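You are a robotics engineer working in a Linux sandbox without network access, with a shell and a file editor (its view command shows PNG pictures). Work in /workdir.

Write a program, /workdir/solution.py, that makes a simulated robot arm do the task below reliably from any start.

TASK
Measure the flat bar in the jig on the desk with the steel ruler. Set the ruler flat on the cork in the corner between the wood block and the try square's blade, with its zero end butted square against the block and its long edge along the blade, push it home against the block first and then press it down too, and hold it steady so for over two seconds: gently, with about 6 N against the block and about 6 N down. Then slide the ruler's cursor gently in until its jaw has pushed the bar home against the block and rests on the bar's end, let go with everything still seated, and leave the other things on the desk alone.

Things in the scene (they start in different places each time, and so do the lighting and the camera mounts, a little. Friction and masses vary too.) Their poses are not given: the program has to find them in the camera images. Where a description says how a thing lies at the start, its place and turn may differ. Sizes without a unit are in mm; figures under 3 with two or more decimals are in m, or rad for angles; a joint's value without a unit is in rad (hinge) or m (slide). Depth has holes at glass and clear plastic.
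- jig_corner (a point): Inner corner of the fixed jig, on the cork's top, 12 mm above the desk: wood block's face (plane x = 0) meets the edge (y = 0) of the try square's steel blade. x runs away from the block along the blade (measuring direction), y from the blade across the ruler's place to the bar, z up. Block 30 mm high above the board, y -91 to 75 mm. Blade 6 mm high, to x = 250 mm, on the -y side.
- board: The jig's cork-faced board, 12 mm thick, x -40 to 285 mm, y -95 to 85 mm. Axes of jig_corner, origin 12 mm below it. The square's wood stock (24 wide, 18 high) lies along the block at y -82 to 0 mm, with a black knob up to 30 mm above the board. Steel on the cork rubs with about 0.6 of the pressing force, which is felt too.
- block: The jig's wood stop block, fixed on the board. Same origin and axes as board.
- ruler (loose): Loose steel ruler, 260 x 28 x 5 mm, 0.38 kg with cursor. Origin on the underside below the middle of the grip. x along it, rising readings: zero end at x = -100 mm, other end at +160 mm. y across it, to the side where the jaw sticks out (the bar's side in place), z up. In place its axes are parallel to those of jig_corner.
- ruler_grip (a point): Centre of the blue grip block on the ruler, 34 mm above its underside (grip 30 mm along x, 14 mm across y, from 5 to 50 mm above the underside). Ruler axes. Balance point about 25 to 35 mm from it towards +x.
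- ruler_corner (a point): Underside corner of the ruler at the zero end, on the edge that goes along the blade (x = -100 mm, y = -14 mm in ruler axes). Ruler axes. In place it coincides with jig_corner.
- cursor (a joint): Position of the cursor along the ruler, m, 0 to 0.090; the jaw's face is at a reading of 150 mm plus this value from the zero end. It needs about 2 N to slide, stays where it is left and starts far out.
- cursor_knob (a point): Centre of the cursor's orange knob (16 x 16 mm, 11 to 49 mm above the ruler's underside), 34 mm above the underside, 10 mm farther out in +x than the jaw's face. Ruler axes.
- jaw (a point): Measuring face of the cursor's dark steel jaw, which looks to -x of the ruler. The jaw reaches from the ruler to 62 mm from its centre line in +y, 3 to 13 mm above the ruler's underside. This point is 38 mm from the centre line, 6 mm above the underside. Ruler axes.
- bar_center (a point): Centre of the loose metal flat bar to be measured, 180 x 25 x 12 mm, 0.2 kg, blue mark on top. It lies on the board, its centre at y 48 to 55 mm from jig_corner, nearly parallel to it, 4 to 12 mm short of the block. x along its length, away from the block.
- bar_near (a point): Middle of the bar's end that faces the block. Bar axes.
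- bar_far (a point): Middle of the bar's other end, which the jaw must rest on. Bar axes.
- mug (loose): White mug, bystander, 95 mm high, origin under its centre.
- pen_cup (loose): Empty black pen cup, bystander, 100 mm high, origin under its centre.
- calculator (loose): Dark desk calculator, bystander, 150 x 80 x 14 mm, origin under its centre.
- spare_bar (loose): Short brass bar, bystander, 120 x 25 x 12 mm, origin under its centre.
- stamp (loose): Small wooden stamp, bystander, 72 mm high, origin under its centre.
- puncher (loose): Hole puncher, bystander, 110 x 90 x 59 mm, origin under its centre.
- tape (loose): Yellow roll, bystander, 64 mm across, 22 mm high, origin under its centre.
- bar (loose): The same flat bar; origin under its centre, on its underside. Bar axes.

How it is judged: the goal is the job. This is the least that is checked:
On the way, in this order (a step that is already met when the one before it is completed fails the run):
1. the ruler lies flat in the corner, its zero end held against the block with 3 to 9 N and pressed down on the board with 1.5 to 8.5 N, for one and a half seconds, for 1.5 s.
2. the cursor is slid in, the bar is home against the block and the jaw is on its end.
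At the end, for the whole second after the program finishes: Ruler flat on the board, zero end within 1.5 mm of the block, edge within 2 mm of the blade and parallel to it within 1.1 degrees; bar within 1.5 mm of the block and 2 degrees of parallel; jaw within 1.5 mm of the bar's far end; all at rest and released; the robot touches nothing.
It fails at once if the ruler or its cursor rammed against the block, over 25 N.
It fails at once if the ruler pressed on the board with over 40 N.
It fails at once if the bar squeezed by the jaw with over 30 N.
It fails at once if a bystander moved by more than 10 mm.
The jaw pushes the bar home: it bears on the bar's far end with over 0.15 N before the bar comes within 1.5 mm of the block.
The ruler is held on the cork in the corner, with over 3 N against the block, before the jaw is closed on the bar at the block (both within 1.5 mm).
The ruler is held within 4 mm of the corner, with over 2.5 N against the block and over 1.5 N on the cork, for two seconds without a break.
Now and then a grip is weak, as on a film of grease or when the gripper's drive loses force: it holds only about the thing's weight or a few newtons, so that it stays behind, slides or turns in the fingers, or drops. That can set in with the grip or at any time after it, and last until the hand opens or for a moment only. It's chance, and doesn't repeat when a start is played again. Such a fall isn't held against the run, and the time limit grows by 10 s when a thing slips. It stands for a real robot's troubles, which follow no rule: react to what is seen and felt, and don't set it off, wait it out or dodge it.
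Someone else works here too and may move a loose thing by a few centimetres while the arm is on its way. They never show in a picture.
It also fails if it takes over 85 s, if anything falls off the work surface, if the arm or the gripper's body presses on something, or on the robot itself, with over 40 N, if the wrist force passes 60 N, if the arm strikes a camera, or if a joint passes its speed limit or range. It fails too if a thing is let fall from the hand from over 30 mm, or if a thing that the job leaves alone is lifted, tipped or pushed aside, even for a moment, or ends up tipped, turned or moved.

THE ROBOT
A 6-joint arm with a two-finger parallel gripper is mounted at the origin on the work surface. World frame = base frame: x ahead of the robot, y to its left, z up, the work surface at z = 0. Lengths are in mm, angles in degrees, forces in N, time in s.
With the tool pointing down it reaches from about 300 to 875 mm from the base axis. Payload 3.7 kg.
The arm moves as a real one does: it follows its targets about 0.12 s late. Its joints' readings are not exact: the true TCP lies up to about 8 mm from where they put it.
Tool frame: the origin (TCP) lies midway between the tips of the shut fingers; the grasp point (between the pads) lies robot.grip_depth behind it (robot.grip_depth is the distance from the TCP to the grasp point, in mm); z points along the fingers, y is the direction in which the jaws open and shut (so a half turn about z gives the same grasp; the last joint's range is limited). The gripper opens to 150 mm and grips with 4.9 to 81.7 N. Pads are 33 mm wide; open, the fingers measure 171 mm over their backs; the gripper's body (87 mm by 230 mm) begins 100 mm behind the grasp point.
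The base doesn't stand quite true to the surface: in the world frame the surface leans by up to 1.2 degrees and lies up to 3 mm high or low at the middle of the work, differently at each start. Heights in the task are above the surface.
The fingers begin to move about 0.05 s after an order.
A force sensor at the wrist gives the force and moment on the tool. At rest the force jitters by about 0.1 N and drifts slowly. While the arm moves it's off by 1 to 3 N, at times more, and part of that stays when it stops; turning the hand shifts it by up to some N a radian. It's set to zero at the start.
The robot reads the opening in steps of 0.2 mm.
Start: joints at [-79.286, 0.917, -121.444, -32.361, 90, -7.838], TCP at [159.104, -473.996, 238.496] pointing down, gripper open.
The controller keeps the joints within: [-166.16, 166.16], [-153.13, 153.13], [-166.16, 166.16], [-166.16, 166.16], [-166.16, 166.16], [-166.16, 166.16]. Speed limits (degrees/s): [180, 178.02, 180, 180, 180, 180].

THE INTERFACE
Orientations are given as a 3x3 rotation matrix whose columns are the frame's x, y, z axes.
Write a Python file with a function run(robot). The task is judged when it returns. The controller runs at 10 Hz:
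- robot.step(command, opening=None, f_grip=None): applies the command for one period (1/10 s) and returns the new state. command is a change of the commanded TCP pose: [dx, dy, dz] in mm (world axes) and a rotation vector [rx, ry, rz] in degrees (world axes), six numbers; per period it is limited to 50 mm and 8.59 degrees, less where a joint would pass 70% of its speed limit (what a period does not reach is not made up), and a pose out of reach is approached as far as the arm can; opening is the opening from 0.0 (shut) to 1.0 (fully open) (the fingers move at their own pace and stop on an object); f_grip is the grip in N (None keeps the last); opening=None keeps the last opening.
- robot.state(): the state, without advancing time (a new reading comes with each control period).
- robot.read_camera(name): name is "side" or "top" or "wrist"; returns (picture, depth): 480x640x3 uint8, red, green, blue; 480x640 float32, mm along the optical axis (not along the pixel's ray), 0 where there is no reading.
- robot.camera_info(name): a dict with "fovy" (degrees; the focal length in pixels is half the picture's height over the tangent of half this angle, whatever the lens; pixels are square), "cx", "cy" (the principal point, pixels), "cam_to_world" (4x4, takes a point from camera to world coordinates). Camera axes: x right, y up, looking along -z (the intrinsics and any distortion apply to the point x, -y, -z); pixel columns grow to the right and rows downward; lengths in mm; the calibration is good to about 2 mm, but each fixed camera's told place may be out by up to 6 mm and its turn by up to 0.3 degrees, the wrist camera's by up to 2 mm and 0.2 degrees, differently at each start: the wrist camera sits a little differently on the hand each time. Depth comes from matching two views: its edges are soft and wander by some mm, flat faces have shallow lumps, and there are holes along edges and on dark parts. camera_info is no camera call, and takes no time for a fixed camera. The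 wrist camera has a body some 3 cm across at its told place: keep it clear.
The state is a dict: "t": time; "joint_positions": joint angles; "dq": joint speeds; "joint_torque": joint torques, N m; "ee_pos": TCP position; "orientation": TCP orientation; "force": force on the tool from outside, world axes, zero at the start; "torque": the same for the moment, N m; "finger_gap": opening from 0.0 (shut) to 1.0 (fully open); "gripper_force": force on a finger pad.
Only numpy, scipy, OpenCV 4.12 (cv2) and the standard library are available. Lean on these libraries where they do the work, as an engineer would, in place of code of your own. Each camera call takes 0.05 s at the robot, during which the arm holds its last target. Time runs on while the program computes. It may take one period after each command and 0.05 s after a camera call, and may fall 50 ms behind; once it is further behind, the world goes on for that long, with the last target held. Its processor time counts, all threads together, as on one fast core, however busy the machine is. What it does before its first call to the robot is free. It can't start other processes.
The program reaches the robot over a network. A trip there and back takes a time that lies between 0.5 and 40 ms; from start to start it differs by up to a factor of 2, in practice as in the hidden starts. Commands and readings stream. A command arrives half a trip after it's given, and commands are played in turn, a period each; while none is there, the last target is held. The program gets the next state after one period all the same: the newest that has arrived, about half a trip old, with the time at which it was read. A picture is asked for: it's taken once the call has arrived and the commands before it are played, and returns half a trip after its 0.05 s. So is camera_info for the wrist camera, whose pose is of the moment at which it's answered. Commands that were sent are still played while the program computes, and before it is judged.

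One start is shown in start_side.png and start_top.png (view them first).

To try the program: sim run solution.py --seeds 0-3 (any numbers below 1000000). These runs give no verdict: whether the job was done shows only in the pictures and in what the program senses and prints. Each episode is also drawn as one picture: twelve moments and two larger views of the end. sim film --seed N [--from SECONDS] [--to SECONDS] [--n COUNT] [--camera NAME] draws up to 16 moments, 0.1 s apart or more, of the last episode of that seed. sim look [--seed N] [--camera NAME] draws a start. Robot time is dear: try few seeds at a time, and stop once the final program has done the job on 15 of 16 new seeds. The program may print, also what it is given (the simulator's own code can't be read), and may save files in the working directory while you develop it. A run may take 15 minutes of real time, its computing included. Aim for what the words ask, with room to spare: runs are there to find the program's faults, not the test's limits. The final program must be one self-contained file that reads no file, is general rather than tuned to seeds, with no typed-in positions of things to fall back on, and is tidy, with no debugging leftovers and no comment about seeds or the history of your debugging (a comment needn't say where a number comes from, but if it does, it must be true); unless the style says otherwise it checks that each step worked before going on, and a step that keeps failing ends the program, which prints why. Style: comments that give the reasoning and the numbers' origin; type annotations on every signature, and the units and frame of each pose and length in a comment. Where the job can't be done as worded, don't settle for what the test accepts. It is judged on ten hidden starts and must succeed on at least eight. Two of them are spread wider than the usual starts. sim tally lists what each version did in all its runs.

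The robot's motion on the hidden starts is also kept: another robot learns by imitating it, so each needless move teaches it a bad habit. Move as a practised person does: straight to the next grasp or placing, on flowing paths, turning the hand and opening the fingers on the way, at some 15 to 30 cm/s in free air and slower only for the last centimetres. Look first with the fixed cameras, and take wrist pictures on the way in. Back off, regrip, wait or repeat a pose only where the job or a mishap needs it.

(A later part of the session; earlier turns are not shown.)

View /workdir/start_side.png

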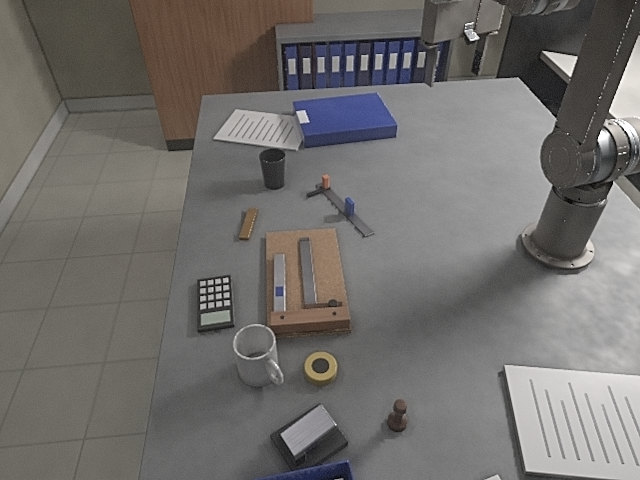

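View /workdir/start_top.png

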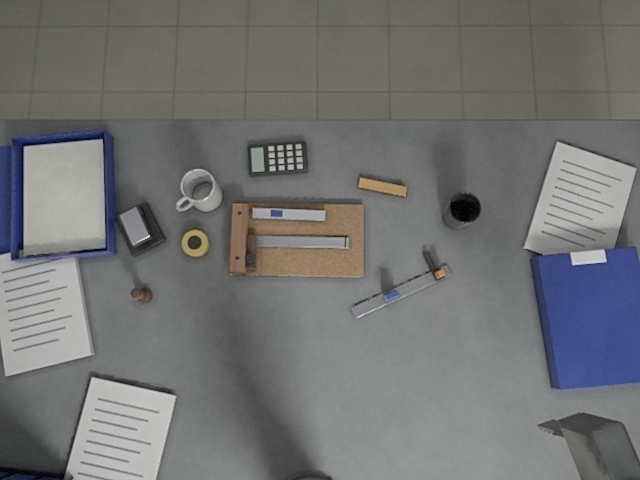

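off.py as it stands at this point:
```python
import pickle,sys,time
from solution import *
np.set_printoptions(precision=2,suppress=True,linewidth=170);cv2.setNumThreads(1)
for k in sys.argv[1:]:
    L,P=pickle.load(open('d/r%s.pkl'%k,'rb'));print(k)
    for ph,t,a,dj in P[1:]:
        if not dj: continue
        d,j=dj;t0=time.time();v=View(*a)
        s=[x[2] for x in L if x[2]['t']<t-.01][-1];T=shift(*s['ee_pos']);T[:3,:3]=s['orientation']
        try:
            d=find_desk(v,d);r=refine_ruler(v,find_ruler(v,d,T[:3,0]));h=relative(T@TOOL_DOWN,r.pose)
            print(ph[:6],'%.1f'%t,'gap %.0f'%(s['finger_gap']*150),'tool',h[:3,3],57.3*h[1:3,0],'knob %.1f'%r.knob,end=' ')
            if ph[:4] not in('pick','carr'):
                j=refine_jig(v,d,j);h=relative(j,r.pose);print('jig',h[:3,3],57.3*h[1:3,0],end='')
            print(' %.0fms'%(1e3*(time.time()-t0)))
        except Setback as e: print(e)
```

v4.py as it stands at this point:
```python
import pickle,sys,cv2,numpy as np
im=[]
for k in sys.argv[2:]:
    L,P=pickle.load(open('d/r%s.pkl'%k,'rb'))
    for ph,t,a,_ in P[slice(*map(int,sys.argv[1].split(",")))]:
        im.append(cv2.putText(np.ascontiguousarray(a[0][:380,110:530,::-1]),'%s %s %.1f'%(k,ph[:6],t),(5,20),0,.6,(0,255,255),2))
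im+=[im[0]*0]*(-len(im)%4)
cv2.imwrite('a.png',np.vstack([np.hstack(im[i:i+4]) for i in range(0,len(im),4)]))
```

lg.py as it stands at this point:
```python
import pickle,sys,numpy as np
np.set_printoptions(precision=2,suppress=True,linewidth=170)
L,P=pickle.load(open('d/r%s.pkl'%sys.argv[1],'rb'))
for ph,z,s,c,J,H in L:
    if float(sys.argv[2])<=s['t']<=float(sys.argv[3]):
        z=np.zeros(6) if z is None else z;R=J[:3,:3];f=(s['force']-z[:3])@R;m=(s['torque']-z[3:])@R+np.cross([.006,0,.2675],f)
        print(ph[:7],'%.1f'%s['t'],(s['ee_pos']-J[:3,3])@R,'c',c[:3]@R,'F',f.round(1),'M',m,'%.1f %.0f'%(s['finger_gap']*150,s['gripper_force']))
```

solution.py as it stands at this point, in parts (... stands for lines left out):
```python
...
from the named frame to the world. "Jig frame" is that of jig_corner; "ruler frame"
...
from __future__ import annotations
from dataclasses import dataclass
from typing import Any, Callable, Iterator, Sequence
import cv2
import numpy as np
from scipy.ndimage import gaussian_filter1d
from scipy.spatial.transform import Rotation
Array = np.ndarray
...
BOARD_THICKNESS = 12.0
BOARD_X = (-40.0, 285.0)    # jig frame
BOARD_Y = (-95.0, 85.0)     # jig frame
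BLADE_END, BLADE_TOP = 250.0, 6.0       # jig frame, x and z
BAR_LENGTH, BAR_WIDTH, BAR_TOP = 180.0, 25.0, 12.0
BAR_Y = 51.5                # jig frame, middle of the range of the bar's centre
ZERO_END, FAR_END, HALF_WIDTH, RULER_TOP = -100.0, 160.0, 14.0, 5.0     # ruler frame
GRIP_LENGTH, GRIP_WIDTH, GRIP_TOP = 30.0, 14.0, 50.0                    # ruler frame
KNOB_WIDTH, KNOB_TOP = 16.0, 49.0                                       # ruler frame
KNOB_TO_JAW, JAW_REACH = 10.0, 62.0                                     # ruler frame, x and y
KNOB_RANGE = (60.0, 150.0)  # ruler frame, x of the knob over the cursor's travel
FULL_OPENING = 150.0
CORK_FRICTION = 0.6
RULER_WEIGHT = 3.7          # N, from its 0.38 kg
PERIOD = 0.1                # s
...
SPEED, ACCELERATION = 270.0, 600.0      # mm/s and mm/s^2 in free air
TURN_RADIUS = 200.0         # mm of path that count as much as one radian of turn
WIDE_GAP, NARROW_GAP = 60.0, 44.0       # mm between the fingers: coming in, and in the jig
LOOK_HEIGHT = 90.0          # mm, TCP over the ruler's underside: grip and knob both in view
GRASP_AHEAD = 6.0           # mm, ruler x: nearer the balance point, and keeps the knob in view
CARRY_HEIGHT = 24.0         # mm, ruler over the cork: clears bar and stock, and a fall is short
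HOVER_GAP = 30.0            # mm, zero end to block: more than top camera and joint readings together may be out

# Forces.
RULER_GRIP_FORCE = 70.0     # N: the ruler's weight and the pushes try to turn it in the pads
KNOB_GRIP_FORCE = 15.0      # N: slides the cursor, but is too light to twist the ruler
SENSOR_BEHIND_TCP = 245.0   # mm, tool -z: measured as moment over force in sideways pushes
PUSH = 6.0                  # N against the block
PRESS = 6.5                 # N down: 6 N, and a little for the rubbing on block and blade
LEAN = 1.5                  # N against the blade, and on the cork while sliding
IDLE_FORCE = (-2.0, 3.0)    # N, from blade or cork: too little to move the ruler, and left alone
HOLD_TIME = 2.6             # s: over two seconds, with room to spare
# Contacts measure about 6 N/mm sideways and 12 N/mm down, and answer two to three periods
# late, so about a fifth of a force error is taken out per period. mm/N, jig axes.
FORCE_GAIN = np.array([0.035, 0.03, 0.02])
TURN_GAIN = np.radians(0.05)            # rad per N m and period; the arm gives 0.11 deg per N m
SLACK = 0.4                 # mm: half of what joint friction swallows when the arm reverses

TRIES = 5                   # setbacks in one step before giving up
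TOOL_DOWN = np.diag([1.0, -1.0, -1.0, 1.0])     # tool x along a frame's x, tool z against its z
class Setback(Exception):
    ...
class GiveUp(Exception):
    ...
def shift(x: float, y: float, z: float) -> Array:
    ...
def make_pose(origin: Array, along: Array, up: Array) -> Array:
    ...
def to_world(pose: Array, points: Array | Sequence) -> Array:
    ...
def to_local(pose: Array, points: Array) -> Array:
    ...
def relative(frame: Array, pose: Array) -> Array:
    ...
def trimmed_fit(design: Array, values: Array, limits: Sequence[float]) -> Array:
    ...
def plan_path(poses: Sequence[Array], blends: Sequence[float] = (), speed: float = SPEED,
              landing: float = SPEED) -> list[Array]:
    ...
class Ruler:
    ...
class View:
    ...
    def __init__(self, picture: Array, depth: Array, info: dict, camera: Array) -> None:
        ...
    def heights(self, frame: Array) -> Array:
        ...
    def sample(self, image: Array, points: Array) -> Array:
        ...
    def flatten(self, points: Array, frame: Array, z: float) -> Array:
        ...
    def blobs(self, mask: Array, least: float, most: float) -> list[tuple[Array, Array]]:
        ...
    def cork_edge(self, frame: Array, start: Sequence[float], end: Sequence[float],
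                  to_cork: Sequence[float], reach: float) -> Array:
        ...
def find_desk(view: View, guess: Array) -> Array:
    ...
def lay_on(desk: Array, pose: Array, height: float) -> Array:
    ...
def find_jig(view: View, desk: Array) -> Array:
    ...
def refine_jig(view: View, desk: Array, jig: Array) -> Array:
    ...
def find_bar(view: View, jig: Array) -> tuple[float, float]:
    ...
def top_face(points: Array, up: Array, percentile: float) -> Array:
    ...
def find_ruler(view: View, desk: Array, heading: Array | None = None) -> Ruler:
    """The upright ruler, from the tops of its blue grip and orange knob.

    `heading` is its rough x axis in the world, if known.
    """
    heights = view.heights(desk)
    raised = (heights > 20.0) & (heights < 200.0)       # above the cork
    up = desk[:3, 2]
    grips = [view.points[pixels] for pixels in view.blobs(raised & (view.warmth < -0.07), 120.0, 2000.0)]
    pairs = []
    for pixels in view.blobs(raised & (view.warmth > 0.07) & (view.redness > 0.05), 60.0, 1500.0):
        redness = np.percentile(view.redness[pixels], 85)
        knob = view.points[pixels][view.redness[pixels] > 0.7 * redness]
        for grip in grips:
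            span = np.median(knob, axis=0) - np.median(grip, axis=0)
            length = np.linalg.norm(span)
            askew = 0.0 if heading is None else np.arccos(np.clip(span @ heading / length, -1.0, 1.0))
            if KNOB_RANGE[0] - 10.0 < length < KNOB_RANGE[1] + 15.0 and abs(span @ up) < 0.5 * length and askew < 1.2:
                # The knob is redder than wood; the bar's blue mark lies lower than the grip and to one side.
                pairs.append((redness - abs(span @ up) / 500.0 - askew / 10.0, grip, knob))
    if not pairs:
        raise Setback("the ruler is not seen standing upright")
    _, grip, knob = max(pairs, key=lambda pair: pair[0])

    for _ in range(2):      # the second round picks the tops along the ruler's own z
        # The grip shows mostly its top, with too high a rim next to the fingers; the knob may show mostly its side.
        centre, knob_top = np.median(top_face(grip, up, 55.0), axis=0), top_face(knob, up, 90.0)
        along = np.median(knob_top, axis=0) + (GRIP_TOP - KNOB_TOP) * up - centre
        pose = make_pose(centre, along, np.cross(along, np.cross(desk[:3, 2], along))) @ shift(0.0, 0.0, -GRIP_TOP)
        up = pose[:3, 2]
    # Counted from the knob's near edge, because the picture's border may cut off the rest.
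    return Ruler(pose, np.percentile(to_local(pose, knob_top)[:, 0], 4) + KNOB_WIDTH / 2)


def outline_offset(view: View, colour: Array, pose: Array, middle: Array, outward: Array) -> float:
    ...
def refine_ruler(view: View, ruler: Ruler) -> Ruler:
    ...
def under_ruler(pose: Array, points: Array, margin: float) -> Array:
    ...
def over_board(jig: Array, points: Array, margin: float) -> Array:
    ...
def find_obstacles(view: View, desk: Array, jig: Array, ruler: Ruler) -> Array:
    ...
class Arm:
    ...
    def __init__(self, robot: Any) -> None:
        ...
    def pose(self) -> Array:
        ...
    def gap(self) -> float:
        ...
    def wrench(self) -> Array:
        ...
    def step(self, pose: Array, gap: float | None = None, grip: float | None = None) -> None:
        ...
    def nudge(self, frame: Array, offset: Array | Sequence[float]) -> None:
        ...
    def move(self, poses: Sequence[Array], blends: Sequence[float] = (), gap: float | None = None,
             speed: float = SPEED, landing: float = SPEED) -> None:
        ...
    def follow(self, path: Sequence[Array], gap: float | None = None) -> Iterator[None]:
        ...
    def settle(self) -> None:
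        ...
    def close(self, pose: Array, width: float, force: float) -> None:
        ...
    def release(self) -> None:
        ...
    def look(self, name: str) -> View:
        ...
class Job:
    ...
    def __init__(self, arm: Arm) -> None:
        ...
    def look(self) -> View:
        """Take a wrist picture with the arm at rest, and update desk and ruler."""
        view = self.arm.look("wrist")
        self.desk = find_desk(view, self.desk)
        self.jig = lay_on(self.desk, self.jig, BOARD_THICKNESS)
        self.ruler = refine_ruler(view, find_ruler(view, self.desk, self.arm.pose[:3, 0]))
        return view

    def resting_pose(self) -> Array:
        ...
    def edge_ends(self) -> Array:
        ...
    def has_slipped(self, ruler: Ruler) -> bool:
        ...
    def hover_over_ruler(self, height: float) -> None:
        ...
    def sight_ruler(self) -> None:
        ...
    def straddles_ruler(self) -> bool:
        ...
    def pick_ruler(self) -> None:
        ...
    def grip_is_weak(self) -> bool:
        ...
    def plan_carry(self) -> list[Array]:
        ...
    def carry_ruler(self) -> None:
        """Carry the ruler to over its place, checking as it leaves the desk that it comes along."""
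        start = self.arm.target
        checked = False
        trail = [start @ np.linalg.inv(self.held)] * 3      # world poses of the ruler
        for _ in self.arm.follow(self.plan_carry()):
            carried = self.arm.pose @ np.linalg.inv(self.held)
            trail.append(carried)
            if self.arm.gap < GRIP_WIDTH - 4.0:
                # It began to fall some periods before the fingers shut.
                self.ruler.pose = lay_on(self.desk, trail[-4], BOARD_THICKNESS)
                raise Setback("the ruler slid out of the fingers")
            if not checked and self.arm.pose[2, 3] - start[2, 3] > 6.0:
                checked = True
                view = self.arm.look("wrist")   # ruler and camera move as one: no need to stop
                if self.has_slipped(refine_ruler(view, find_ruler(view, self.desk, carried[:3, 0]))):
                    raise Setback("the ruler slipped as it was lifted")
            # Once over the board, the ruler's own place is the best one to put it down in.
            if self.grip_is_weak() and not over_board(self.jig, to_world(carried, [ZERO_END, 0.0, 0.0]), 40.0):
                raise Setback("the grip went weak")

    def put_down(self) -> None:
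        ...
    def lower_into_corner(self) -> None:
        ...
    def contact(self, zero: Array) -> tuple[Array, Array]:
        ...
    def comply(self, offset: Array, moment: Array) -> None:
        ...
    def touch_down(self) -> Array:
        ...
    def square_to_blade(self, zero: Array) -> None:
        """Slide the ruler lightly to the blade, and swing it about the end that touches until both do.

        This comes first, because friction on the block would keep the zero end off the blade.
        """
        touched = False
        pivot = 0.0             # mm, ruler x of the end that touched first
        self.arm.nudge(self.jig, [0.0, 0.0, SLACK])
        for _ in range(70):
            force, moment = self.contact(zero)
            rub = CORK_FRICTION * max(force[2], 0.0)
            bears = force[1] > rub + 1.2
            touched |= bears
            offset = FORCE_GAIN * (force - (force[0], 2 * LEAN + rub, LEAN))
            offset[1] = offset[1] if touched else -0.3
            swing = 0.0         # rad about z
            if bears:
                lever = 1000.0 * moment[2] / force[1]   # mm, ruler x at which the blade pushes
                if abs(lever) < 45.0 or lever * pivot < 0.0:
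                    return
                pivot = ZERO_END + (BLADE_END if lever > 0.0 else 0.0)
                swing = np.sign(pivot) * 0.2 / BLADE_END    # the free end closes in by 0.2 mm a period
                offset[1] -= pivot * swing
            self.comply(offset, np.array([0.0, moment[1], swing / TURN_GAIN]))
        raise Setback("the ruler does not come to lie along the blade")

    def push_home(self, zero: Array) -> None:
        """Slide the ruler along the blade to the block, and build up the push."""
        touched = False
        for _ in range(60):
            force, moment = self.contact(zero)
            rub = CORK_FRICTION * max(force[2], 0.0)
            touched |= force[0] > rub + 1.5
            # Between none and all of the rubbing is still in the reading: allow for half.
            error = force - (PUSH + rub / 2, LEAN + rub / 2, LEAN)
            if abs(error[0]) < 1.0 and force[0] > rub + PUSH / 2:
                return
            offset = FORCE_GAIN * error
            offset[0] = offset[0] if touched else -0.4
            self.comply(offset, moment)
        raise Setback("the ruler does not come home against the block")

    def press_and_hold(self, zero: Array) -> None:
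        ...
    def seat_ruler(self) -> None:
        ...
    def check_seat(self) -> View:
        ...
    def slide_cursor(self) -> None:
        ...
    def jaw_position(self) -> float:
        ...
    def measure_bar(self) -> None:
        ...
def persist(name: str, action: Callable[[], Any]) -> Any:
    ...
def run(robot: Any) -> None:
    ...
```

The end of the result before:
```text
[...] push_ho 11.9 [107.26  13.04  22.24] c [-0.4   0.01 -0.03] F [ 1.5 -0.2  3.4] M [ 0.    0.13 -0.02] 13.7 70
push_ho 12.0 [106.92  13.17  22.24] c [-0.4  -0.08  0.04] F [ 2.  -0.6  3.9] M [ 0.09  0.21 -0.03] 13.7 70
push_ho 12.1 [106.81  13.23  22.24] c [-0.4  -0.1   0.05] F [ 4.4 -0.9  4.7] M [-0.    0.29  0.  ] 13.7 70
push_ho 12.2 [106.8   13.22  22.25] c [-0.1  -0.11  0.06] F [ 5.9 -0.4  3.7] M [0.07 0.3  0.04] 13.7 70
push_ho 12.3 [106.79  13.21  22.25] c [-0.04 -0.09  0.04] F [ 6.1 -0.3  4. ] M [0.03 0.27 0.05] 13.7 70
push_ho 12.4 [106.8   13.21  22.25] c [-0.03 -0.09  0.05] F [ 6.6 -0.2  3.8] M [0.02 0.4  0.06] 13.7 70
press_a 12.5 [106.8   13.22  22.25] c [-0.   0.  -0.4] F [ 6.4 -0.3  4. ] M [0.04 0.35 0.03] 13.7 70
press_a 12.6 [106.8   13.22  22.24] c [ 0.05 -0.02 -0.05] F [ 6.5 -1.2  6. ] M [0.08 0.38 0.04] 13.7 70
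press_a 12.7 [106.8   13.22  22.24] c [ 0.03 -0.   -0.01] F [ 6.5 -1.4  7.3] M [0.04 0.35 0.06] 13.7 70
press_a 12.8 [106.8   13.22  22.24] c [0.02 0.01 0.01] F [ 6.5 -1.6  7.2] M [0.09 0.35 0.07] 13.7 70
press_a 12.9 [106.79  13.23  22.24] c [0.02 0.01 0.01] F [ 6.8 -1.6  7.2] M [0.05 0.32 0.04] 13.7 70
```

```bash
cd /workdir; sed -i '/self.arm.nudge(self.jig, \[0.0, 0.0, -SLACK\])/d' solution.py; sim run solution.py --seeds 300-315 | grep -v -e printed -e drawn; sim tally | tail -5; python3 - <<'E'
import cv2,glob,numpy as np
f=[glob.glob('pics/film_*_%d.png'%s)[0] for s in range(300,316)]
im=cv2.imread(f[0]);print(im.shape);cv2.imwrite('a.png',im)
E
```

View /workdir/a.png

```text
seed 300: ran (22.39 s)
  peaks (forces smoothed over 0.04 s; joint_speed as a share of its limit): {'wrist_N': 9.08, 'joint_speed': 0.29}; upsets: ['ruler was moved 15 mm at 1.5 s']
    Held the ruler with 5.9 N against the block and 6.8 N down.
    Done: the jaw rests on the bar, 181 mm from the block.
seed 301: ran (22.01 s)
  peaks (forces smoothed over 0.04 s; joint_speed as a share of its limit): {'wrist_N': 4.76, 'joint_speed': 0.27}; upsets: ['ruler was moved 23 mm at 1.2 s']
    seating the ruler: the ruler is not seen standing upright
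    seating the ruler: the ruler is not seen standing upright
    seating the ruler: the ruler is not seen standing upright
    seating the ruler: the ruler is not seen standing upright
    seating the ruler: the ruler is not seen standing upright
    Stopped: seating the ruler failed 5 times.
seed 302: ran (31.32 s)
  peaks (forces smoothed over 0.04 s; joint_speed as a share of its limit): {'wrist_N': 8.24, 'joint_speed': 0.33}; upsets: ['ruler was moved 35 mm at 0.9 s']
    seating the ruler: the ruler slipped on the way
    Held the ruler with 6.4 N against the block and 7.4 N down.
    Done: the jaw rests on the bar, 180 mm from the block.
seed 303: ran (23.22 s)
  peaks (forces smoothed over 0.04 s; joint_speed as a share of its limit): {'wrist_N': 10.03, 'joint_speed': 0.24}
    Held the ruler with 5.7 N against the block and 5.9 N down.
    Done: the jaw rests on the bar, 181 mm from the block.
seed 304: ran (24.01 s)
  peaks (forces smoothed over 0.04 s; joint_speed as a share of its limit): {'wrist_N': 11.07, 'joint_speed': 0.33}
    Held the ruler with 5.6 N against the block and 6.5 N down.
    Done: the jaw rests on the bar, 181 mm from the block.
seed 305: ran (23.91 s)
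  peaks (forces smoothed over 0.04 s; joint_speed as a share of its limit): {'wrist_N': 7.44, 'joint_speed': 0.29}; upsets: ['ruler was moved 32 mm at 1.3 s']
    Held the ruler with 5.9 N against the block and 7.2 N down.
    Done: the jaw rests on the bar, 180 mm from the block.
seed 306: ran (25.78 s)
  peaks (forces smoothed over 0.04 s; joint_speed as a share of its limit): {'wrist_N': 8.47, 'joint_speed': 0.27}; upsets: ['ruler was moved 31 mm at 1.2 s']
    Held the ruler with 6.6 N against the block and 7.6 N down.
    Done: the jaw rests on the bar, 181 mm from the block.
seed 307: ran (23.65 s)
  peaks (forces smoothed over 0.04 s; joint_speed as a share of its limit): {'wrist_N': 8.56, 'joint_speed': 0.21}
    Held the ruler with 6.0 N against the block and 6.6 N down.
    Done: the jaw rests on the bar, 181 mm from the block.
seed 308: ran (25.81 s)
  peaks (forces smoothed over 0.04 s; joint_speed as a share of its limit): {'wrist_N': 22.46, 'joint_speed': 0.28}; upsets: ['ruler was moved 21 mm at 1.4 s']
    Held the ruler with 6.0 N against the block and 6.2 N down.
    Done: the jaw rests on the bar, 181 mm from the block.
seed 309: ran (23.79 s)
  peaks (forces smoothed over 0.04 s; joint_speed as a share of its limit): {'wrist_N': 12.67, 'joint_speed': 0.22}
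    Held the ruler with 5.7 N against the block and 6.9 N down.
    Done: the jaw rests on the bar, 180 mm from the block.
seed 310: ran (25.04 s)
  peaks (forces smoothed over 0.04 s; joint_speed as a share of its limit): {'wrist_N': 10.32, 'joint_speed': 0.24}
    Held the ruler with 6.3 N against the block and 7.3 N down.
    Done: the jaw rests on the bar, 181 mm from the block.
seed 311: ran (24.13 s)
  peaks (forces smoothed over 0.04 s; joint_speed as a share of its limit): {'wrist_N': 8.35, 'joint_speed': 0.32}
    Held the ruler with 6.1 N against the block and 6.9 N down.
    Done: the jaw rests on the bar, 180 mm from the block.
seed 312: ran (23.74 s)
  peaks (forces smoothed over 0.04 s; joint_speed as a share of its limit): {'wrist_N': 9.28, 'joint_speed': 0.33}; upsets: ['ruler was moved 31 mm at 1.7 s']
    Held the ruler with 5.7 N against the block and 6.0 N down.
    Done: the jaw rests on the bar, 181 mm from the block.
seed 313: ran (25.97 s)
  peaks (forces smoothed over 0.04 s; joint_speed as a share of its limit): {'wrist_N': 8.47, 'joint_speed': 0.39}; upsets: ['ruler was moved 16 mm at 1.4 s']
    seating the ruler: the ruler slipped as it was lifted
    Held the ruler with 6.0 N against the block and 6.5 N down.
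    Done: the jaw rests on the bar, 181 mm from the block.
seed 314: ran (29.29 s)
  peaks (forces smoothed over 0.04 s; joint_speed as a share of its limit): {'wrist_N': 7.9, 'joint_speed': 0.32}; upsets: ['ruler was moved 18 mm at 1.3 s']
    seating the ruler: the grip went weak
    Held the ruler with 6.0 N against the block and 7.1 N down.
    Done: the jaw rests on the bar, 180 mm from the block.
seed 315: ran (23.41 s)
  peaks (forces smoothed over 0.04 s; joint_speed as a share of its limit): {'wrist_N': 8.37, 'joint_speed': 0.26}
    Held the ruler with 6.1 N against the block and 6.9 N down.
    Done: the jaw rests on the bar, 181 mm from the block.
16 run
version 12, dev.py: 1 runs, on seeds 207; peak wrist force 7 N, highest fall 0 mm, largest shift of a thing to be left alone 0 mm
version 13, dev.py: 2 runs, on seeds 4,207; peak wrist force 13 N, highest fall 0 mm, largest shift of a thing to be left alone 0 mm
version 14, dev2.py: 1 runs, on seeds 9; peak wrist force 15 N, highest fall 0 mm, largest shift of a thing to be left alone 0 mm
version 15, dev2.py: 1 runs, on seeds 9; peak wrist force 10 N, highest fall 0 mm, largest shift of a thing to be left alone 0 mm
version 16, solution.py as it stands: 16 runs, on seeds 300-315; peak wrist force 22 N, highest fall 0 mm, largest shift of a thing to be left alone 0 mm
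(1125, 1200, 3)
```

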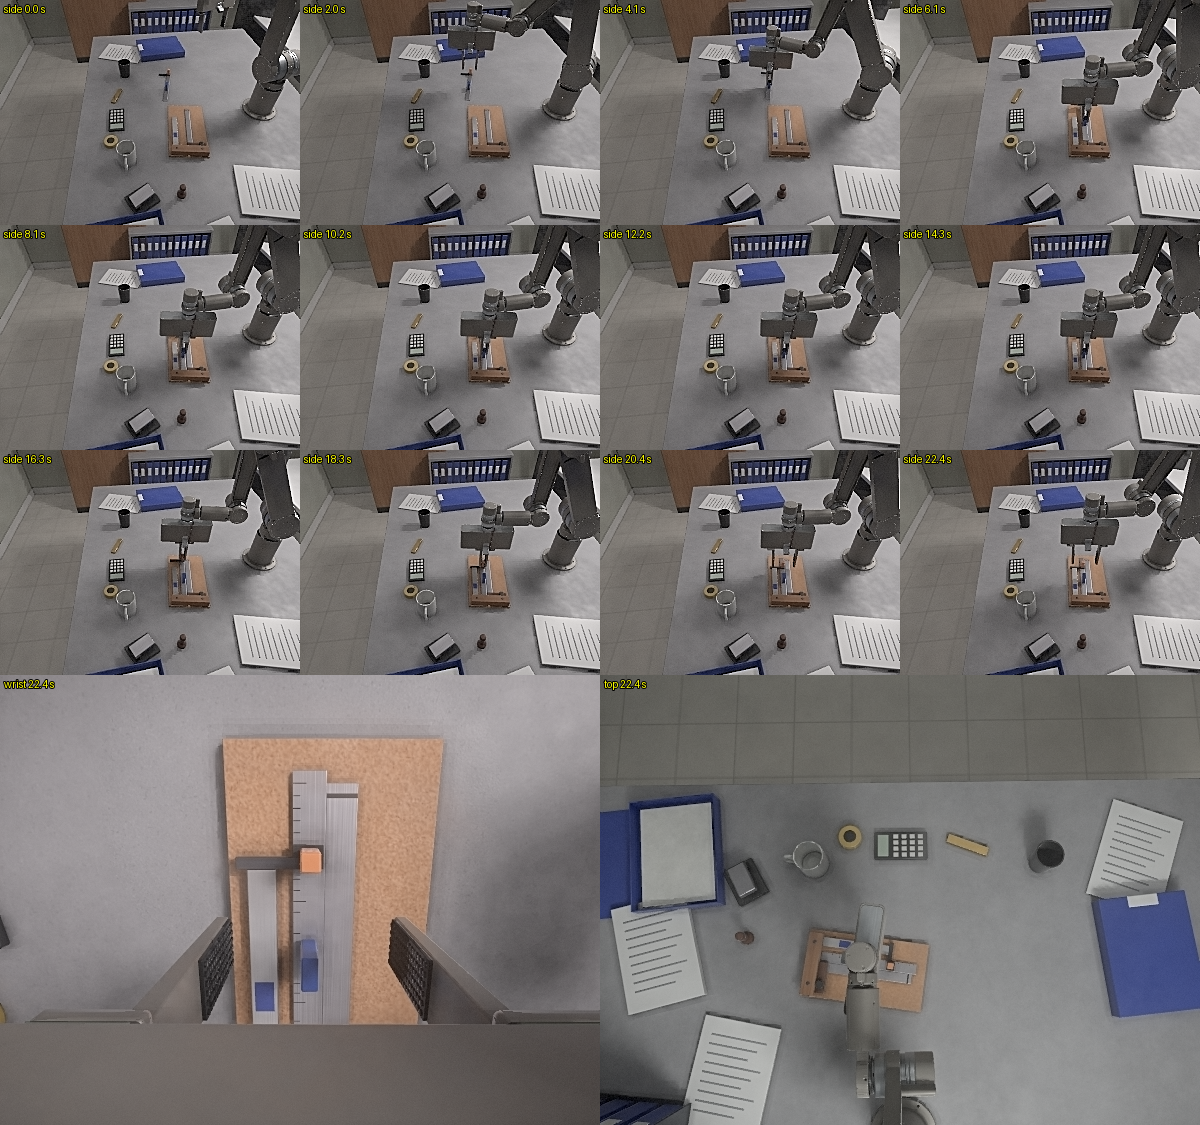

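```bash
cd /workdir; cp solution.py v2_.py; (sed 's/^TRIES = 5/TRIES = 1/' solution.py; cat hooks.py) > dev.py; sim run dev.py --seeds 301 | tee o.txt; k=$(awk '/key/{print $2}' o.txt); python3 off.py $k; python3 v4.py 1,9 $k;  sim run dev.py --seeds 308 | tee o.txt; k=$(awk '/key/{print $2}' o.txt); python3 lg.py $k 8.5 16.5
```

View /workdir/a.png

```text
seed 301: ran (7.72 s)
  peaks (forces smoothed over 0.04 s; joint_speed as a share of its limit): {'wrist_N': 4.74, 'joint_speed': 0.27}; upsets: ['ruler was moved 23 mm at 1.2 s']
  printed:
    key 393154
     look t2.3 [-13.83  17.98   4.09] yaw 0.3 knob 143.3 z -0.1 pitch 0.02
    seating the ruler: the ruler is not seen standing upright
    Stopped: seating the ruler failed 1 times.
seed 301 drawn, picture: /workdir/pics/film_126_301.png
1 run
393154
pick_r 2.4 gap 60 tool [-19.86  17.72 -86.9 ] [0.28 0.11] knob 143.3  21ms
the ruler is not seen standing upright
seed 308: ran (16.04 s)
  peaks (forces smoothed over 0.04 s; joint_speed as a share of its limit): {'wrist_N': 22.46, 'joint_speed': 0.28}; upsets: ['ruler was moved 21 mm at 1.4 s']
  printed:
    key 382297
     look t2.7 [24.27 21.56 10.19] yaw -1.8 knob 140.3 z -0.1 pitch -0.05
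     inhand t4.5 [-0.5  -2.76  0.4 ] yaw,pitch [0.34 0.15]
     inhand t6.7 [-0.59 -2.59  0.36] yaw,pitch [0.36 0.18]
    seating the ruler: the grip went weak
    Stopped: seating the ruler failed 1 times.
      square_to_blade 21 max [0.92 5.42 6.55] min [-0.93 -1.4  -0.88]
      push_home 25 max [13.99  6.34 22.11] min [ 0.16 -2.95 -0.86]
      press_and_hold 2 max [7.55 7.59 1.87] last [1.18 4.95 0.54] [7.55 7.59 1.87] corner [ 0.46 -1.88  0.35] pitch -0.03
seed 308 drawn, picture: /workdir/pics/film_127_308.png
1 run
touch_d 8.5 [109.48  14.95  23.26] c [ 0.  -0.  -0.2] F [-0.   0.2 -0.2] M [-0.04 -0.01  0.01] 13.7 70
touch_d 8.6 [109.46  14.97  23.07] c [ 0.  -0.  -0.2] F [ 0.2  0.2 -0.4] M [-0.06  0.04 -0.  ] 13.7 70
touch_d 8.7 [109.54  14.84  22.81] c [ 0.  -0.  -0.2] F [ 0.1 -0.  -0.5] M [ 0.01  0.02 -0.  ] 13.7 70
touch_d 8.8 [109.6   14.73  22.55] c [ 0.  -0.  -0.2] F [ 0.   0.2 -0.2] M [-0.07  0.02 -0.  ] 13.7 70
touch_d 8.9 [109.62  14.69  22.33] c [ 0.  -0.  -0.2] F [-0.3 -0.1 -0.1] M [ 0.03 -0.07  0.01] 13.7 70
touch_d 9.0 [109.64  14.66  22.12] c [ 0.  -0.  -0.2] F [ 0.2 -0.1  0.4] M [ 0.04  0.03 -0.  ] 13.7 70
touch_d 9.1 [109.64  14.65  21.92] c [ 0.  -0.  -0.2] F [ 0.2 -0.1  0.1] M [ 0.04  0.04 -0.01] 13.7 70
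touch_d 9.2 [109.63  14.68  21.75] c [ 0.  -0.  -0.2] F [ 0.1 -0.2  0.9] M [ 0.05 -0.06 -0.02] 13.7 70
touch_d 9.3 [109.55  14.81  21.71] c [ 0.  -0.  -0.2] F [ 0.5 -1.   3.6] M [ 0.02 -0.12 -0.01] 13.7 70
square_ 9.4 [109.46  14.96  21.69] c [-0.   0.   0.4] F [ 0.9 -1.2  6.6] M [-0.09 -0.1  -0.03] 13.7 70
square_ 9.5 [109.46  14.97  21.7 ] c [-0.  -0.3  0.1] F [ 0.7 -1.4  6.3] M [-0.05 -0.19 -0.01] 13.7 70
square_ 9.6 [109.46  14.95  21.7 ] c [-0.  -0.3  0.1] F [-0.2 -0.4  6.4] M [-0.02 -0.2  -0.02] 13.7 70
square_ 9.7 [109.49  14.88  21.72] c [-0.  -0.3  0.1] F [-0.9  0.9  3.8] M [-0.04 -0.27  0.03] 13.7 70
square_ 9.8 [109.64  14.34  21.71] c [-0.01 -0.3   0.05] F [-0.2  0.8  3.8] M [ 0.02 -0.12  0.02] 13.7 70
square_ 9.9 [109.76  13.71  21.71] c [-0.   -0.3   0.05] F [-0.1  0.8  3.4] M [-0.01 -0.07  0.02] 13.7 70
square_ 10.0 [109.81  13.18  21.72] c [-0.   -0.3   0.04] F [-0.3  0.7  2.7] M [-0.02 -0.12  0.01] 13.7 70
square_ 10.1 [109.82  12.73  21.72] c [-0.   -0.3   0.02] F [-0.1  0.7  2. ] M [-0.04 -0.04  0.03] 13.7 70
square_ 10.2 [109.83  12.36  21.72] c [-0.   -0.3   0.01] F [-0.1  0.8  1.7] M [-0.08 -0.04  0.01] 13.7 70
square_ 10.3 [109.85  12.02  21.72] c [-0.  -0.3  0. ] F [-0.   0.5  1.5] M [0.04 0.   0.01] 13.7 70
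square_ 10.4 [109.87  11.72  21.73] c [ 0.  -0.3 -0. ] F [-0.   0.6  1.6] M [ 0.01  0.05 -0.  ] 13.7 70
square_ 10.5 [109.88  11.39  21.73] c [ 0.  -0.3  0. ] F [-0.1  0.3  0.9] M [0.01 0.01 0.01] 13.7 70
square_ 10.6 [109.87  11.09  21.73] c [ 0.   -0.3  -0.01] F [-0.3  0.4  0.4] M [-0.   -0.04  0.04] 13.7 70
square_ 10.7 [109.88  10.9   21.78] c [-0.   -0.3  -0.02] F [ 0.2  0.9 -0.1] M [-0.03  0.08  0.12] 13.7 70
square_ 10.8 [109.82  10.8   21.87] c [ 0.   -0.3  -0.03] F [0.2 1.2 0.1] M [-0.01  0.07  0.16] 13.7 70
square_ 10.9 [109.77  10.68  21.96] c [ 0.   -0.3  -0.03] F [-0.2  1.5 -0.3] M [ 0.02 -0.06  0.23] 13.7 70
square_ 11.0 [109.74  10.53  22.04] c [ 0.   -0.16 -0.04] F [-0.2  2.6 -0.5] M [-0.1  -0.09  0.31] 13.7 70
square_ 11.1 [109.71  10.49  22.12] c [ 0.   -0.13 -0.04] F [ 0.1  3.1 -0.8] M [0.02 0.02 0.3 ] 13.7 70
square_ 11.2 [109.69  10.47  22.17] c [ 0.   -0.11 -0.05] F [ 0.2  3.9 -0.4] M [-0.    0.04  0.3 ] 13.7 70
square_ 11.3 [109.68  10.45  22.23] c [ 0.   -0.09 -0.04] F [ 0.1  4.4 -0.8] M [ 0.09 -0.01  0.25] 13.7 70
square_ 11.4 [109.67  10.44  22.27] c [ 0.   -0.07 -0.05] F [-0.   5.4 -0.9] M [ 0.01 -0.03  0.19] 13.7 70
push_ho 11.5 [109.66  10.44  22.32] c [-0.4   0.12 -0.05] F [ 0.2  5.2 -0.9] M [ 0.08 -0.    0.15] 13.7 70
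push_ho 11.6 [109.64  10.44  22.34] c [-0.4   0.11 -0.05] F [ 0.5  6.1 -0.3] M [-0.03  0.02  0.12] 13.7 70
push_ho 11.7 [109.54  10.43  22.36] c [-0.4   0.14 -0.04] F [ 0.4  5.8 -0.6] M [ 0.04 -0.08  0.08] 13.7 70
push_ho 11.8 [109.11  10.46  22.48] c [-0.4   0.13 -0.04] F [ 0.5  4.2 -0.3] M [-0.02 -0.03  0.03] 13.7 70
push_ho 11.9 [108.56  10.46  22.5 ] c [-0.4   0.08 -0.04] F [ 0.4  4.1 -0.1] M [-0.01 -0.06  0.  ] 13.7 70
push_ho 12.0 [107.92  10.48  22.39] c [-0.4   0.08 -0.03] F [ 0.5  3.7 -0.1] M [ 0.04  0.03 -0.01] 13.7 70
push_ho 12.1 [107.46  10.49  22.11] c [-0.4   0.07 -0.03] F [0.5 4.3 0.1] M [-0.1   0.   -0.02] 13.7 70
push_ho 12.2 [107.07  10.49  21.85] c [-0.4   0.08 -0.03] F [ 1.   4.2 -0. ] M [-0.02  0.12 -0.  ] 13.7 70
push_ho 12.3 [107.    10.56  21.73] c [-0.4   0.08 -0.03] F [6.  1.3 8.2] M [-0.04  0.21 -0.02] 13.7 70
push_ho 12.4 [106.99  10.58  21.71] c [-0.4  -0.08  0.13] F [ 8.7 -0.9 13.6] M [-0.09  0.25  0.  ] 13.7 70
push_ho 12.5 [106.99  10.59  21.7 ] c [-0.4  -0.19  0.24] F [11.9 -2.5 18.3] M [-0.05  0.47  0.01] 13.7 70
push_ho 12.6 [106.98  10.59  21.7 ] c [-0.39 -0.29  0.33] F [14.  -3.  22.1] M [-0.13  0.5   0.04] 13.7 70
push_ho 12.7 [106.98  10.55  21.73] c [-0.39 -0.33  0.41] F [13.3  1.  15.3] M [-0.16  0.61  0.08] 13.7 70
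push_ho 12.8 [106.97  10.48  21.78] c [ 0.11 -0.15  0.27] F [11.8  4.8  8. ] M [-0.08  0.59  0.1 ] 13.7 70
push_ho 12.9 [106.94  10.43  21.91] c [0.13 0.03 0.13] F [10.   6.3  4. ] M [-0.08  0.49  0.12] 13.7 70
push_ho 13.0 [106.9   10.44  22.02] c [0.11 0.11 0.05] F [9.5 5.9 2.8] M [0.   0.36 0.11] 13.7 70
push_ho 13.1 [106.89  10.44  22.05] c [0.1  0.11 0.02] F [10.2  5.7  2.7] M [0.01 0.38 0.09] 13.7 70
push_ho 13.2 [106.89  10.44  22.05] c [0.13 0.1  0.02] F [10.4  5.8  3.2] M [0.02 0.34 0.06] 13.7 70
push_ho 13.3 [106.89  10.44  22.05] c [0.13 0.1  0.03] F [10.3  5.5  3.2] M [0.06 0.3  0.01] 13.7 70
push_ho 13.4 [106.89  10.44  22.04] c [0.12 0.09 0.03] F [10.   5.6  3.3] M [0.04 0.35 0.02] 13.7 70
push_ho 13.5 [106.89  10.46  22.04] c [0.11 0.09 0.03] F [9.  5.7 3.2] M [-0.    0.19 -0.  ] 13.7 70
push_ho 13.6 [106.89  10.47  22.03] c [0.07 0.1  0.03] F [8.3 5.7 2.9] M [ 0.04  0.15 -0.01] 13.7 70
push_ho 13.7 [106.9   10.47  22.02] c [0.05 0.1  0.03] F [8.  5.7 2.7] M [ 0.01  0.18 -0.02] 13.7 70
push_ho 13.8 [106.89  10.48  22.01] c [0.05 0.1  0.02] F [7.9 5.6 2.2] M [-0.    0.19 -0.03] 13.7 70
push_ho 13.9 [106.9   10.49  22.01] c [0.05 0.1  0.01] F [7.5 5.1 2. ] M [ 0.08  0.13 -0.04] 13.7 70
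press_a 14.0 [106.9   10.49  21.99] c [ 0.13  0.03 -0.09] F [7.5 4.9 1.9] M [ 0.07  0.2  -0.03] 13.7 70
press_a 14.1 [106.27  10.43  22.18] c [ 0.13  0.02 -0.09] F [1.2 7.6 0.5] M [-0.02 -0.08 -0.25] 13.9 38
put_dow 14.2 [105.89  10.47  22.36] c [0. 0. 0.] F [ 2.   6.  -3.1] M [ 0.04  0.22 -0.24] 13.9 33
put_dow 14.3 [105.8   10.48  22.4 ] c [0. 0. 0.] F [ 1.6  5.7 -2.9] M [ 0.02  0.09 -0.26] 13.9 33
put_dow 14.4 [105.69  10.44  22.43] c [0. 0. 0.] F [ 2.7  4.6 -1.1] M [-0.06  0.11 -0.12] 14.1 8
put_dow 14.5 [105.66  10.38  22.42] c [0. 0. 0.] F [2.5 2.9 0.1] M [-0.19  0.19 -0.02] 14.3 1
put_dow 14.6 [105.07   9.46  22.22] c [0. 0. 0.] F [ 0.1 -0.3 -0. ] M [ 0.05  0.03 -0.  ] 26.3 0
put_dow 14.7 [105.19   9.26  22.18] c [0. 0. 0.] F [ 0.1 -0.3  0. ] M [0.04 0.05 0.02] 40.7 0
```

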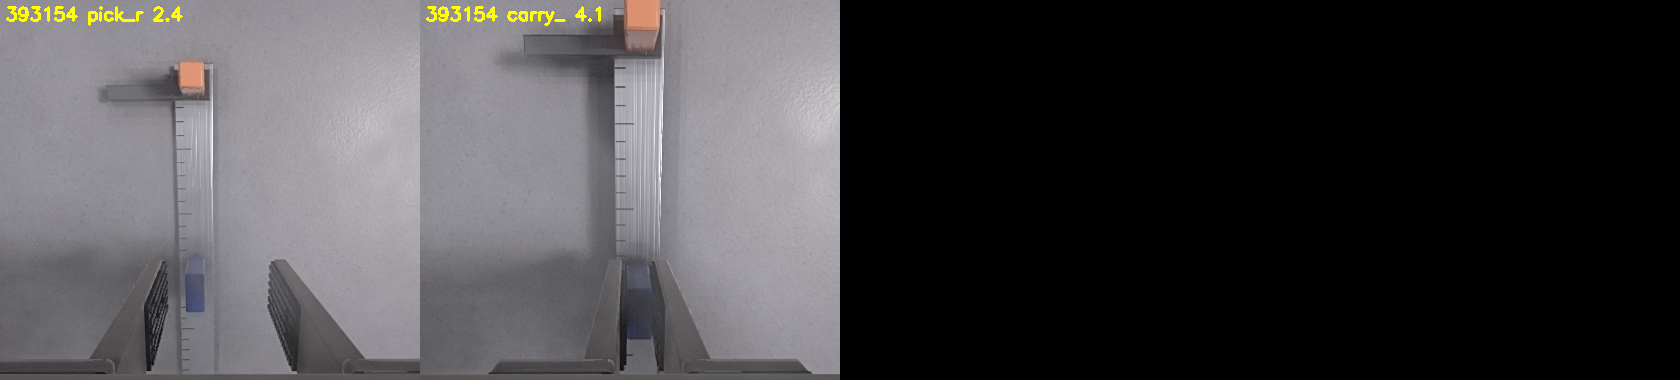

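```bash
cd /workdir; python3 - <<'E'
import pickle
from solution import *
np.set_printoptions(precision=3,suppress=True,linewidth=170)
L,P=pickle.load(open('d/r393154.pkl','rb'))
for i,c in ((1,305),(2,329)):
    v=View(*P[i][2]);print(v.warmth[200:360:8,c]);print(v.warmth[305,c-24:c+25:4]);print(v.warmth[325,c-24:c+25:4])
E
cat p1.py - > p2.py <<'E'
rep('''    grips = [view.points[pixels] for pixels in view.blobs(raised & (view.warmth < -0.07), 120.0, 2000.0)]
''','''    # In the hand's shadow the grip can fade almost to grey, so paler patches are candidates too.
    grips = [(blueness, view.points[pixels]) for blueness in (0.07, 0.04, 0.02)
             for pixels in view.blobs(raised & (view.warmth < -blueness), 200.0, 2000.0)]
''')
rep("for grip in grips:","for blueness, grip in grips:")
rep("(redness - abs(span","(redness + blueness / 3.0 - abs(span")
rep('''(force[0], 2 * LEAN + rub, LEAN))''','''(force[0], 1.5 * LEAN + rub, np.clip(force[2], *SLIDING_LOAD)))''')
rep('''            rub = CORK_FRICTION * max(force[2], 0.0)
            touched |= force[0]''','''            # Capped: pushing against the block can itself wedge the ruler down on the cork.
            rub = np.clip(CORK_FRICTION * force[2], 0.0, 1.5)
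            touched |= force[0]''')
rep("LEAN + rub / 2, LEAN)","LEAN + rub / 2, np.clip(force[2], *SLIDING_LOAD))")
rep("if abs(error[0]) < 1.0 and force[0] > rub + PUSH / 2:","if abs(error[0]) < 1.0 and force[0] > CORK_FRICTION * force[2] + PUSH / 2:")
rep("if touched else -0.4","if touched else -0.35")
rep("# N against the blade, and on the cork while sliding\n","# N against the blade\nSLIDING_LOAD = (0.3, 1.5)   # N on the cork while sliding: just touching\n")
open('solution.py','w').write(s)
E
ks=$(ls d/r*.pkl | sed 's/d\/r//;s/.pkl//'); python3 off.py $ks > o1.txt; python3 p2.py;  python3 off.py $ks > o2.txt; wc -l o2.txt; diff <(sed 's/ [0-9]*ms//' o1.txt) <(sed 's/ [0-9]*ms//' o2.txt); tail -3 o2.txt
python3 - <<'E'
import pickle,glob,solution as S,v2_ as O,numpy as np
A=[pickle.load(open(f,'rb'))[1][0][2] for f in glob.glob('d/r*.pkl')]
for a in A:
    r=[]
    for M in (S,O):
        v=M.View(*a);r.append(M.find_ruler(v,M.find_desk(v,np.eye(4))).pose[:3,3])
    print(round(np.linalg.norm(r[0]-r[1]),1),end=' ')
E
```

```text
[-0.007 -0.006 -0.006 -0.007 -0.008 -0.011 -0.015 -0.031 -0.054 -0.054 -0.073 -0.089 -0.109 -0.135 -0.063 -0.009 -0.008 -0.008 -0.007 -0.007]
[-0.005 -0.004 -0.006 -0.017 -0.123 -0.146 -0.137 -0.126 -0.083 -0.015 -0.008 -0.007 -0.006]
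[-0.004 -0.004 -0.008 -0.007 -0.008 -0.008 -0.008 -0.009 -0.008 -0.008 -0.008 -0.006 -0.005]
[-0.006 -0.006 -0.006 -0.006 -0.007 -0.008 -0.012 -0.017 -0.028 -0.054 -0.045 -0.048 -0.033 -0.024 -0.03  -0.047 -0.068 -0.087 -0.007 -0.006]
[ 0.011  0.005 -0.006 -0.021 -0.029 -0.027 -0.025 -0.027 -0.036 -0.028 -0.01  -0.007 -0.002]
[ 0.011  0.004 -0.012 -0.052 -0.078 -0.068 -0.061 -0.057 -0.051 -0.031 -0.006 -0.003  0.001]
159 o2.txt
101c101
< the ruler is not seen standing upright
---
> carry_ 4.1 gap 14 tool [ -5.91   1.99 -21.67] [-0.09 -0.18] knob 144.3 
lower_ 6.3 gap 14 tool [ -6.23   1.44 -22.15] [ 0.08 -0.08] knob 144.3 jig [129.55  19.9   21.57] [-0.01  0.09] 18ms
seat_r 16.5 gap 44 tool [ -4.23   2.24 -21.02] [-0.02  0.38] knob 144.1 jig [100.47  14.15  -0.02] [ 0.11 -0.03] 18ms
measur 23.3 gap 100 tool [-46.1    0.29 -89.49] [ 0.11 -0.14] knob 89.8 jig [100.24  13.43  -0.06] [ 0.18 -0.01] 18ms
0.0 0.0 0.0 0.0 0.0 0.0 0.0 0.0 0.0 0.0 0.0 0.0 0.0 0.0 0.0 0.0 0.0 0.0 0.0 0.0 0.0
```

```bash
cd /workdir; cat p1.py - > p2.py <<'E'
rep('''        self.ruler = refine_ruler(view, find_ruler(view, self.desk, self.arm.pose[:3, 0]))
        return view
''','''        self.ruler = self.ruler_in(view)
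        return view

    def ruler_in(self, view: View) -> Ruler:
        """The ruler in a wrist picture."""
        try:
            rough = find_ruler(view, self.desk, self.arm.pose[:3, 0])
        except Setback:
            if abs(self.arm.gap - GRIP_WIDTH) > 2.0:
                raise
            # Between the pads the grip may not show; the steel must then be where the hand holds it.
            rough = Ruler(self.arm.pose @ np.linalg.inv(self.held), self.ruler.knob)
        return refine_ruler(view, rough)
''')
rep("refine_ruler(view, find_ruler(view, self.desk, carried[:3, 0]))","self.ruler_in(view)")
open('solution.py','w').write(s)
E
python3 p2.py; cat solution.py hooks.py > dev.py; for s in 301 308 207; do sim run dev.py --seeds $s | grep -v drawn; done
```

```text
seed 301: ran (71.18 s, 0.07 s of it while the program computed)
  peaks (forces smoothed over 0.04 s; joint_speed as a share of its limit): {'wrist_N': 9.7, 'joint_speed': 0.27}; upsets: ['ruler was moved 23 mm at 1.2 s']
  printed:
    key 393154
     look t2.3 [-13.83  17.98   4.09] yaw 0.3 knob 143.3 z -0.1 pitch 0.02
     inhand t4.0 [ 0.07 -1.91 -0.04] yaw,pitch [0.1  0.19]
     inhand t6.3 [ 0.11 -2.06 -0.01] yaw,pitch [0.15 0.14]
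    Held the ruler with 6.6 N against the block and 5.5 N down.
    seating the ruler: the ruler lies -1.4 mm from the block, 4.9 mm from the blade and 0.1 mm over the cork
     look t17.8 [-0.08 -0.01 -0.16] yaw -0.0 knob 144.1 z 12.0 pitch -0.03
     inhand t18.6 [-0.17 -0.05 -0.12] yaw,pitch [-0.03  0.06]
    Held the ruler with 6.4 N against the block and 6.8 N down.
    seating the ruler: the ruler lies -1.5 mm from the block, 5.3 mm from the blade and 0.0 mm over the cork
     look t31.5 [ 0.01 -0.05  0.12] yaw 0.0 knob 144.4 z 12.0 pitch -0.02
     inhand t32.3 [-0.24  0.39 -0.07] yaw,pitch [-0.11  0.05]
    Held the ruler with 5.6 N against the block and 6.4 N down.
    seating the ruler: the ruler lies -1.5 mm from the block, 4.9 mm from the blade and 0.0 mm over the cork
     look t43.4 [-0.01 -0.03  0.04] yaw 0.0 knob 144.1 z 12.1 pitch -0.09
     inhand t44.2 [-0.24  0.81  0.1 ] yaw,pitch [-0.22  0.06]
    Held the ruler with 6.0 N against the block and 6.4 N down.
    seating the ruler: the ruler lies -1.4 mm from the block, 5.2 mm from the blade and 0.1 mm over the cork
     look t55.1 [ 0.   -0.08 -0.1 ] yaw 0.0 knob 144.1 z 12.0 pitch -0.08
     inhand t55.9 [ 0.02  1.25 -0.03] yaw,pitch [-0.26  0.1 ]
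    Held the ruler with 6.2 N against the block and 7.2 N down.
    seating the ruler: the ruler lies -1.4 mm from the block, 5.3 mm from the blade and 0.1 mm over the cork
    Stopped: seating the ruler failed 5 times.
      square_to_blade 64 max [0.88 7.1  6.83] min [-0.42 -1.48 -1.36]
      push_home 91 max [6.1  7.74 4.18] min [-0.23 -1.62 -1.41]
      press_and_hold 314 max [ 7.74  2.51 12.26] last [6.1  1.07 6.2 ] [7.13 2.29 7.97] corner [0.48 1.56 0.12] pitch -0.05
       free [ 0.13 -0.09  3.94]
1 run
seed 308: ran (27.56 s, 0.05 s of it while the program computed)
  peaks (forces smoothed over 0.04 s; joint_speed as a share of its limit): {'wrist_N': 11.72, 'joint_speed': 0.28}; upsets: ['ruler was moved 21 mm at 1.4 s']
  printed:
    key 382297
     look t2.7 [24.27 21.56 10.19] yaw -1.8 knob 140.3 z -0.1 pitch -0.05
     inhand t4.5 [-0.5  -2.76  0.4 ] yaw,pitch [0.34 0.15]
     inhand t6.7 [-0.59 -2.59  0.36] yaw,pitch [0.36 0.18]
    Held the ruler with 5.9 N against the block and 6.4 N down.
     survey t19.8 [  1.4   -0.49  -0.13 261.4   -0.55  -0.13] end 259.87 jaw 231.7 bar [54.08 -1.46]
     survey t26.1 [  1.49  -0.49  -0.07 261.49  -0.71  -0.07] end 260.0 jaw 180.6 bar [52.31 -0.93]
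    Done: the jaw rests on the bar, 181 mm from the block.
      square_to_blade 21 max [0.92 5.36 6.55] min [-0.93 -1.4  -0.92]
      push_home 11 max [6.09 6.03 4.05] min [-0.07  1.9  -0.89]
      press_and_hold 69 max [ 9.39  3.88 13.25] last [ 5.78 -0.64  6.26] [6.44 0.12 7.32] corner [ 1.14 -1.67 -0.02] pitch -0.07
       free [-0.21 -0.28  3.75]
      slide_cursor 37 max [ 6.87  0.25 10.67] min [-0.   -2.49 -2.42]
1 run
seed 207: ran (22.82 s)
  peaks (forces smoothed over 0.04 s; joint_speed as a share of its limit): {'wrist_N': 12.7, 'joint_speed': 0.22}; upsets: ['ruler was moved 16 mm at 0.9 s']
  printed:
    key 420765
     look t2.2 [ 5.73 25.83  5.97] yaw -2.9 knob 130.8 z -0.1 pitch -0.13
     inhand t3.9 [-0.26 -1.11  0.27] yaw,pitch [-0.37  0.2 ]
     inhand t5.8 [-0.22 -1.29  0.27] yaw,pitch [-0.38  0.23]
    Held the ruler with 5.6 N against the block and 6.9 N down.
     survey t15.2 [  1.51  -0.67  -0.15 261.51  -0.04  -0.15] end 259.82 jaw 223.6 bar [51.61 -0.62]
     survey t21.4 [  1.45  -0.64  -0.29 261.45  -0.69  -0.29] end 259.84 jaw 180.5 bar [49.6  -0.06]
    Done: the jaw rests on the bar, 181 mm from the block.
      square_to_blade 18 max [0.09 3.19 8.69] min [-0.57 -2.96 -0.78]
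      push_home 14 max [5.68 5.26 1.93] min [-0.39 -0.22 -1.01]
      press_and_hold 31 max [7.23 1.2  6.97] last [ 5.54 -2.79  5.98] [ 7.11 -1.    6.97] corner [ 1.1  -1.07 -0.31] pitch 0.02
       free [-0.24 -0.15  3.39]
      slide_cursor 36 max [ 6.49  2.87 10.85] min [-1.53 -5.62 -3.38]
1 run
```

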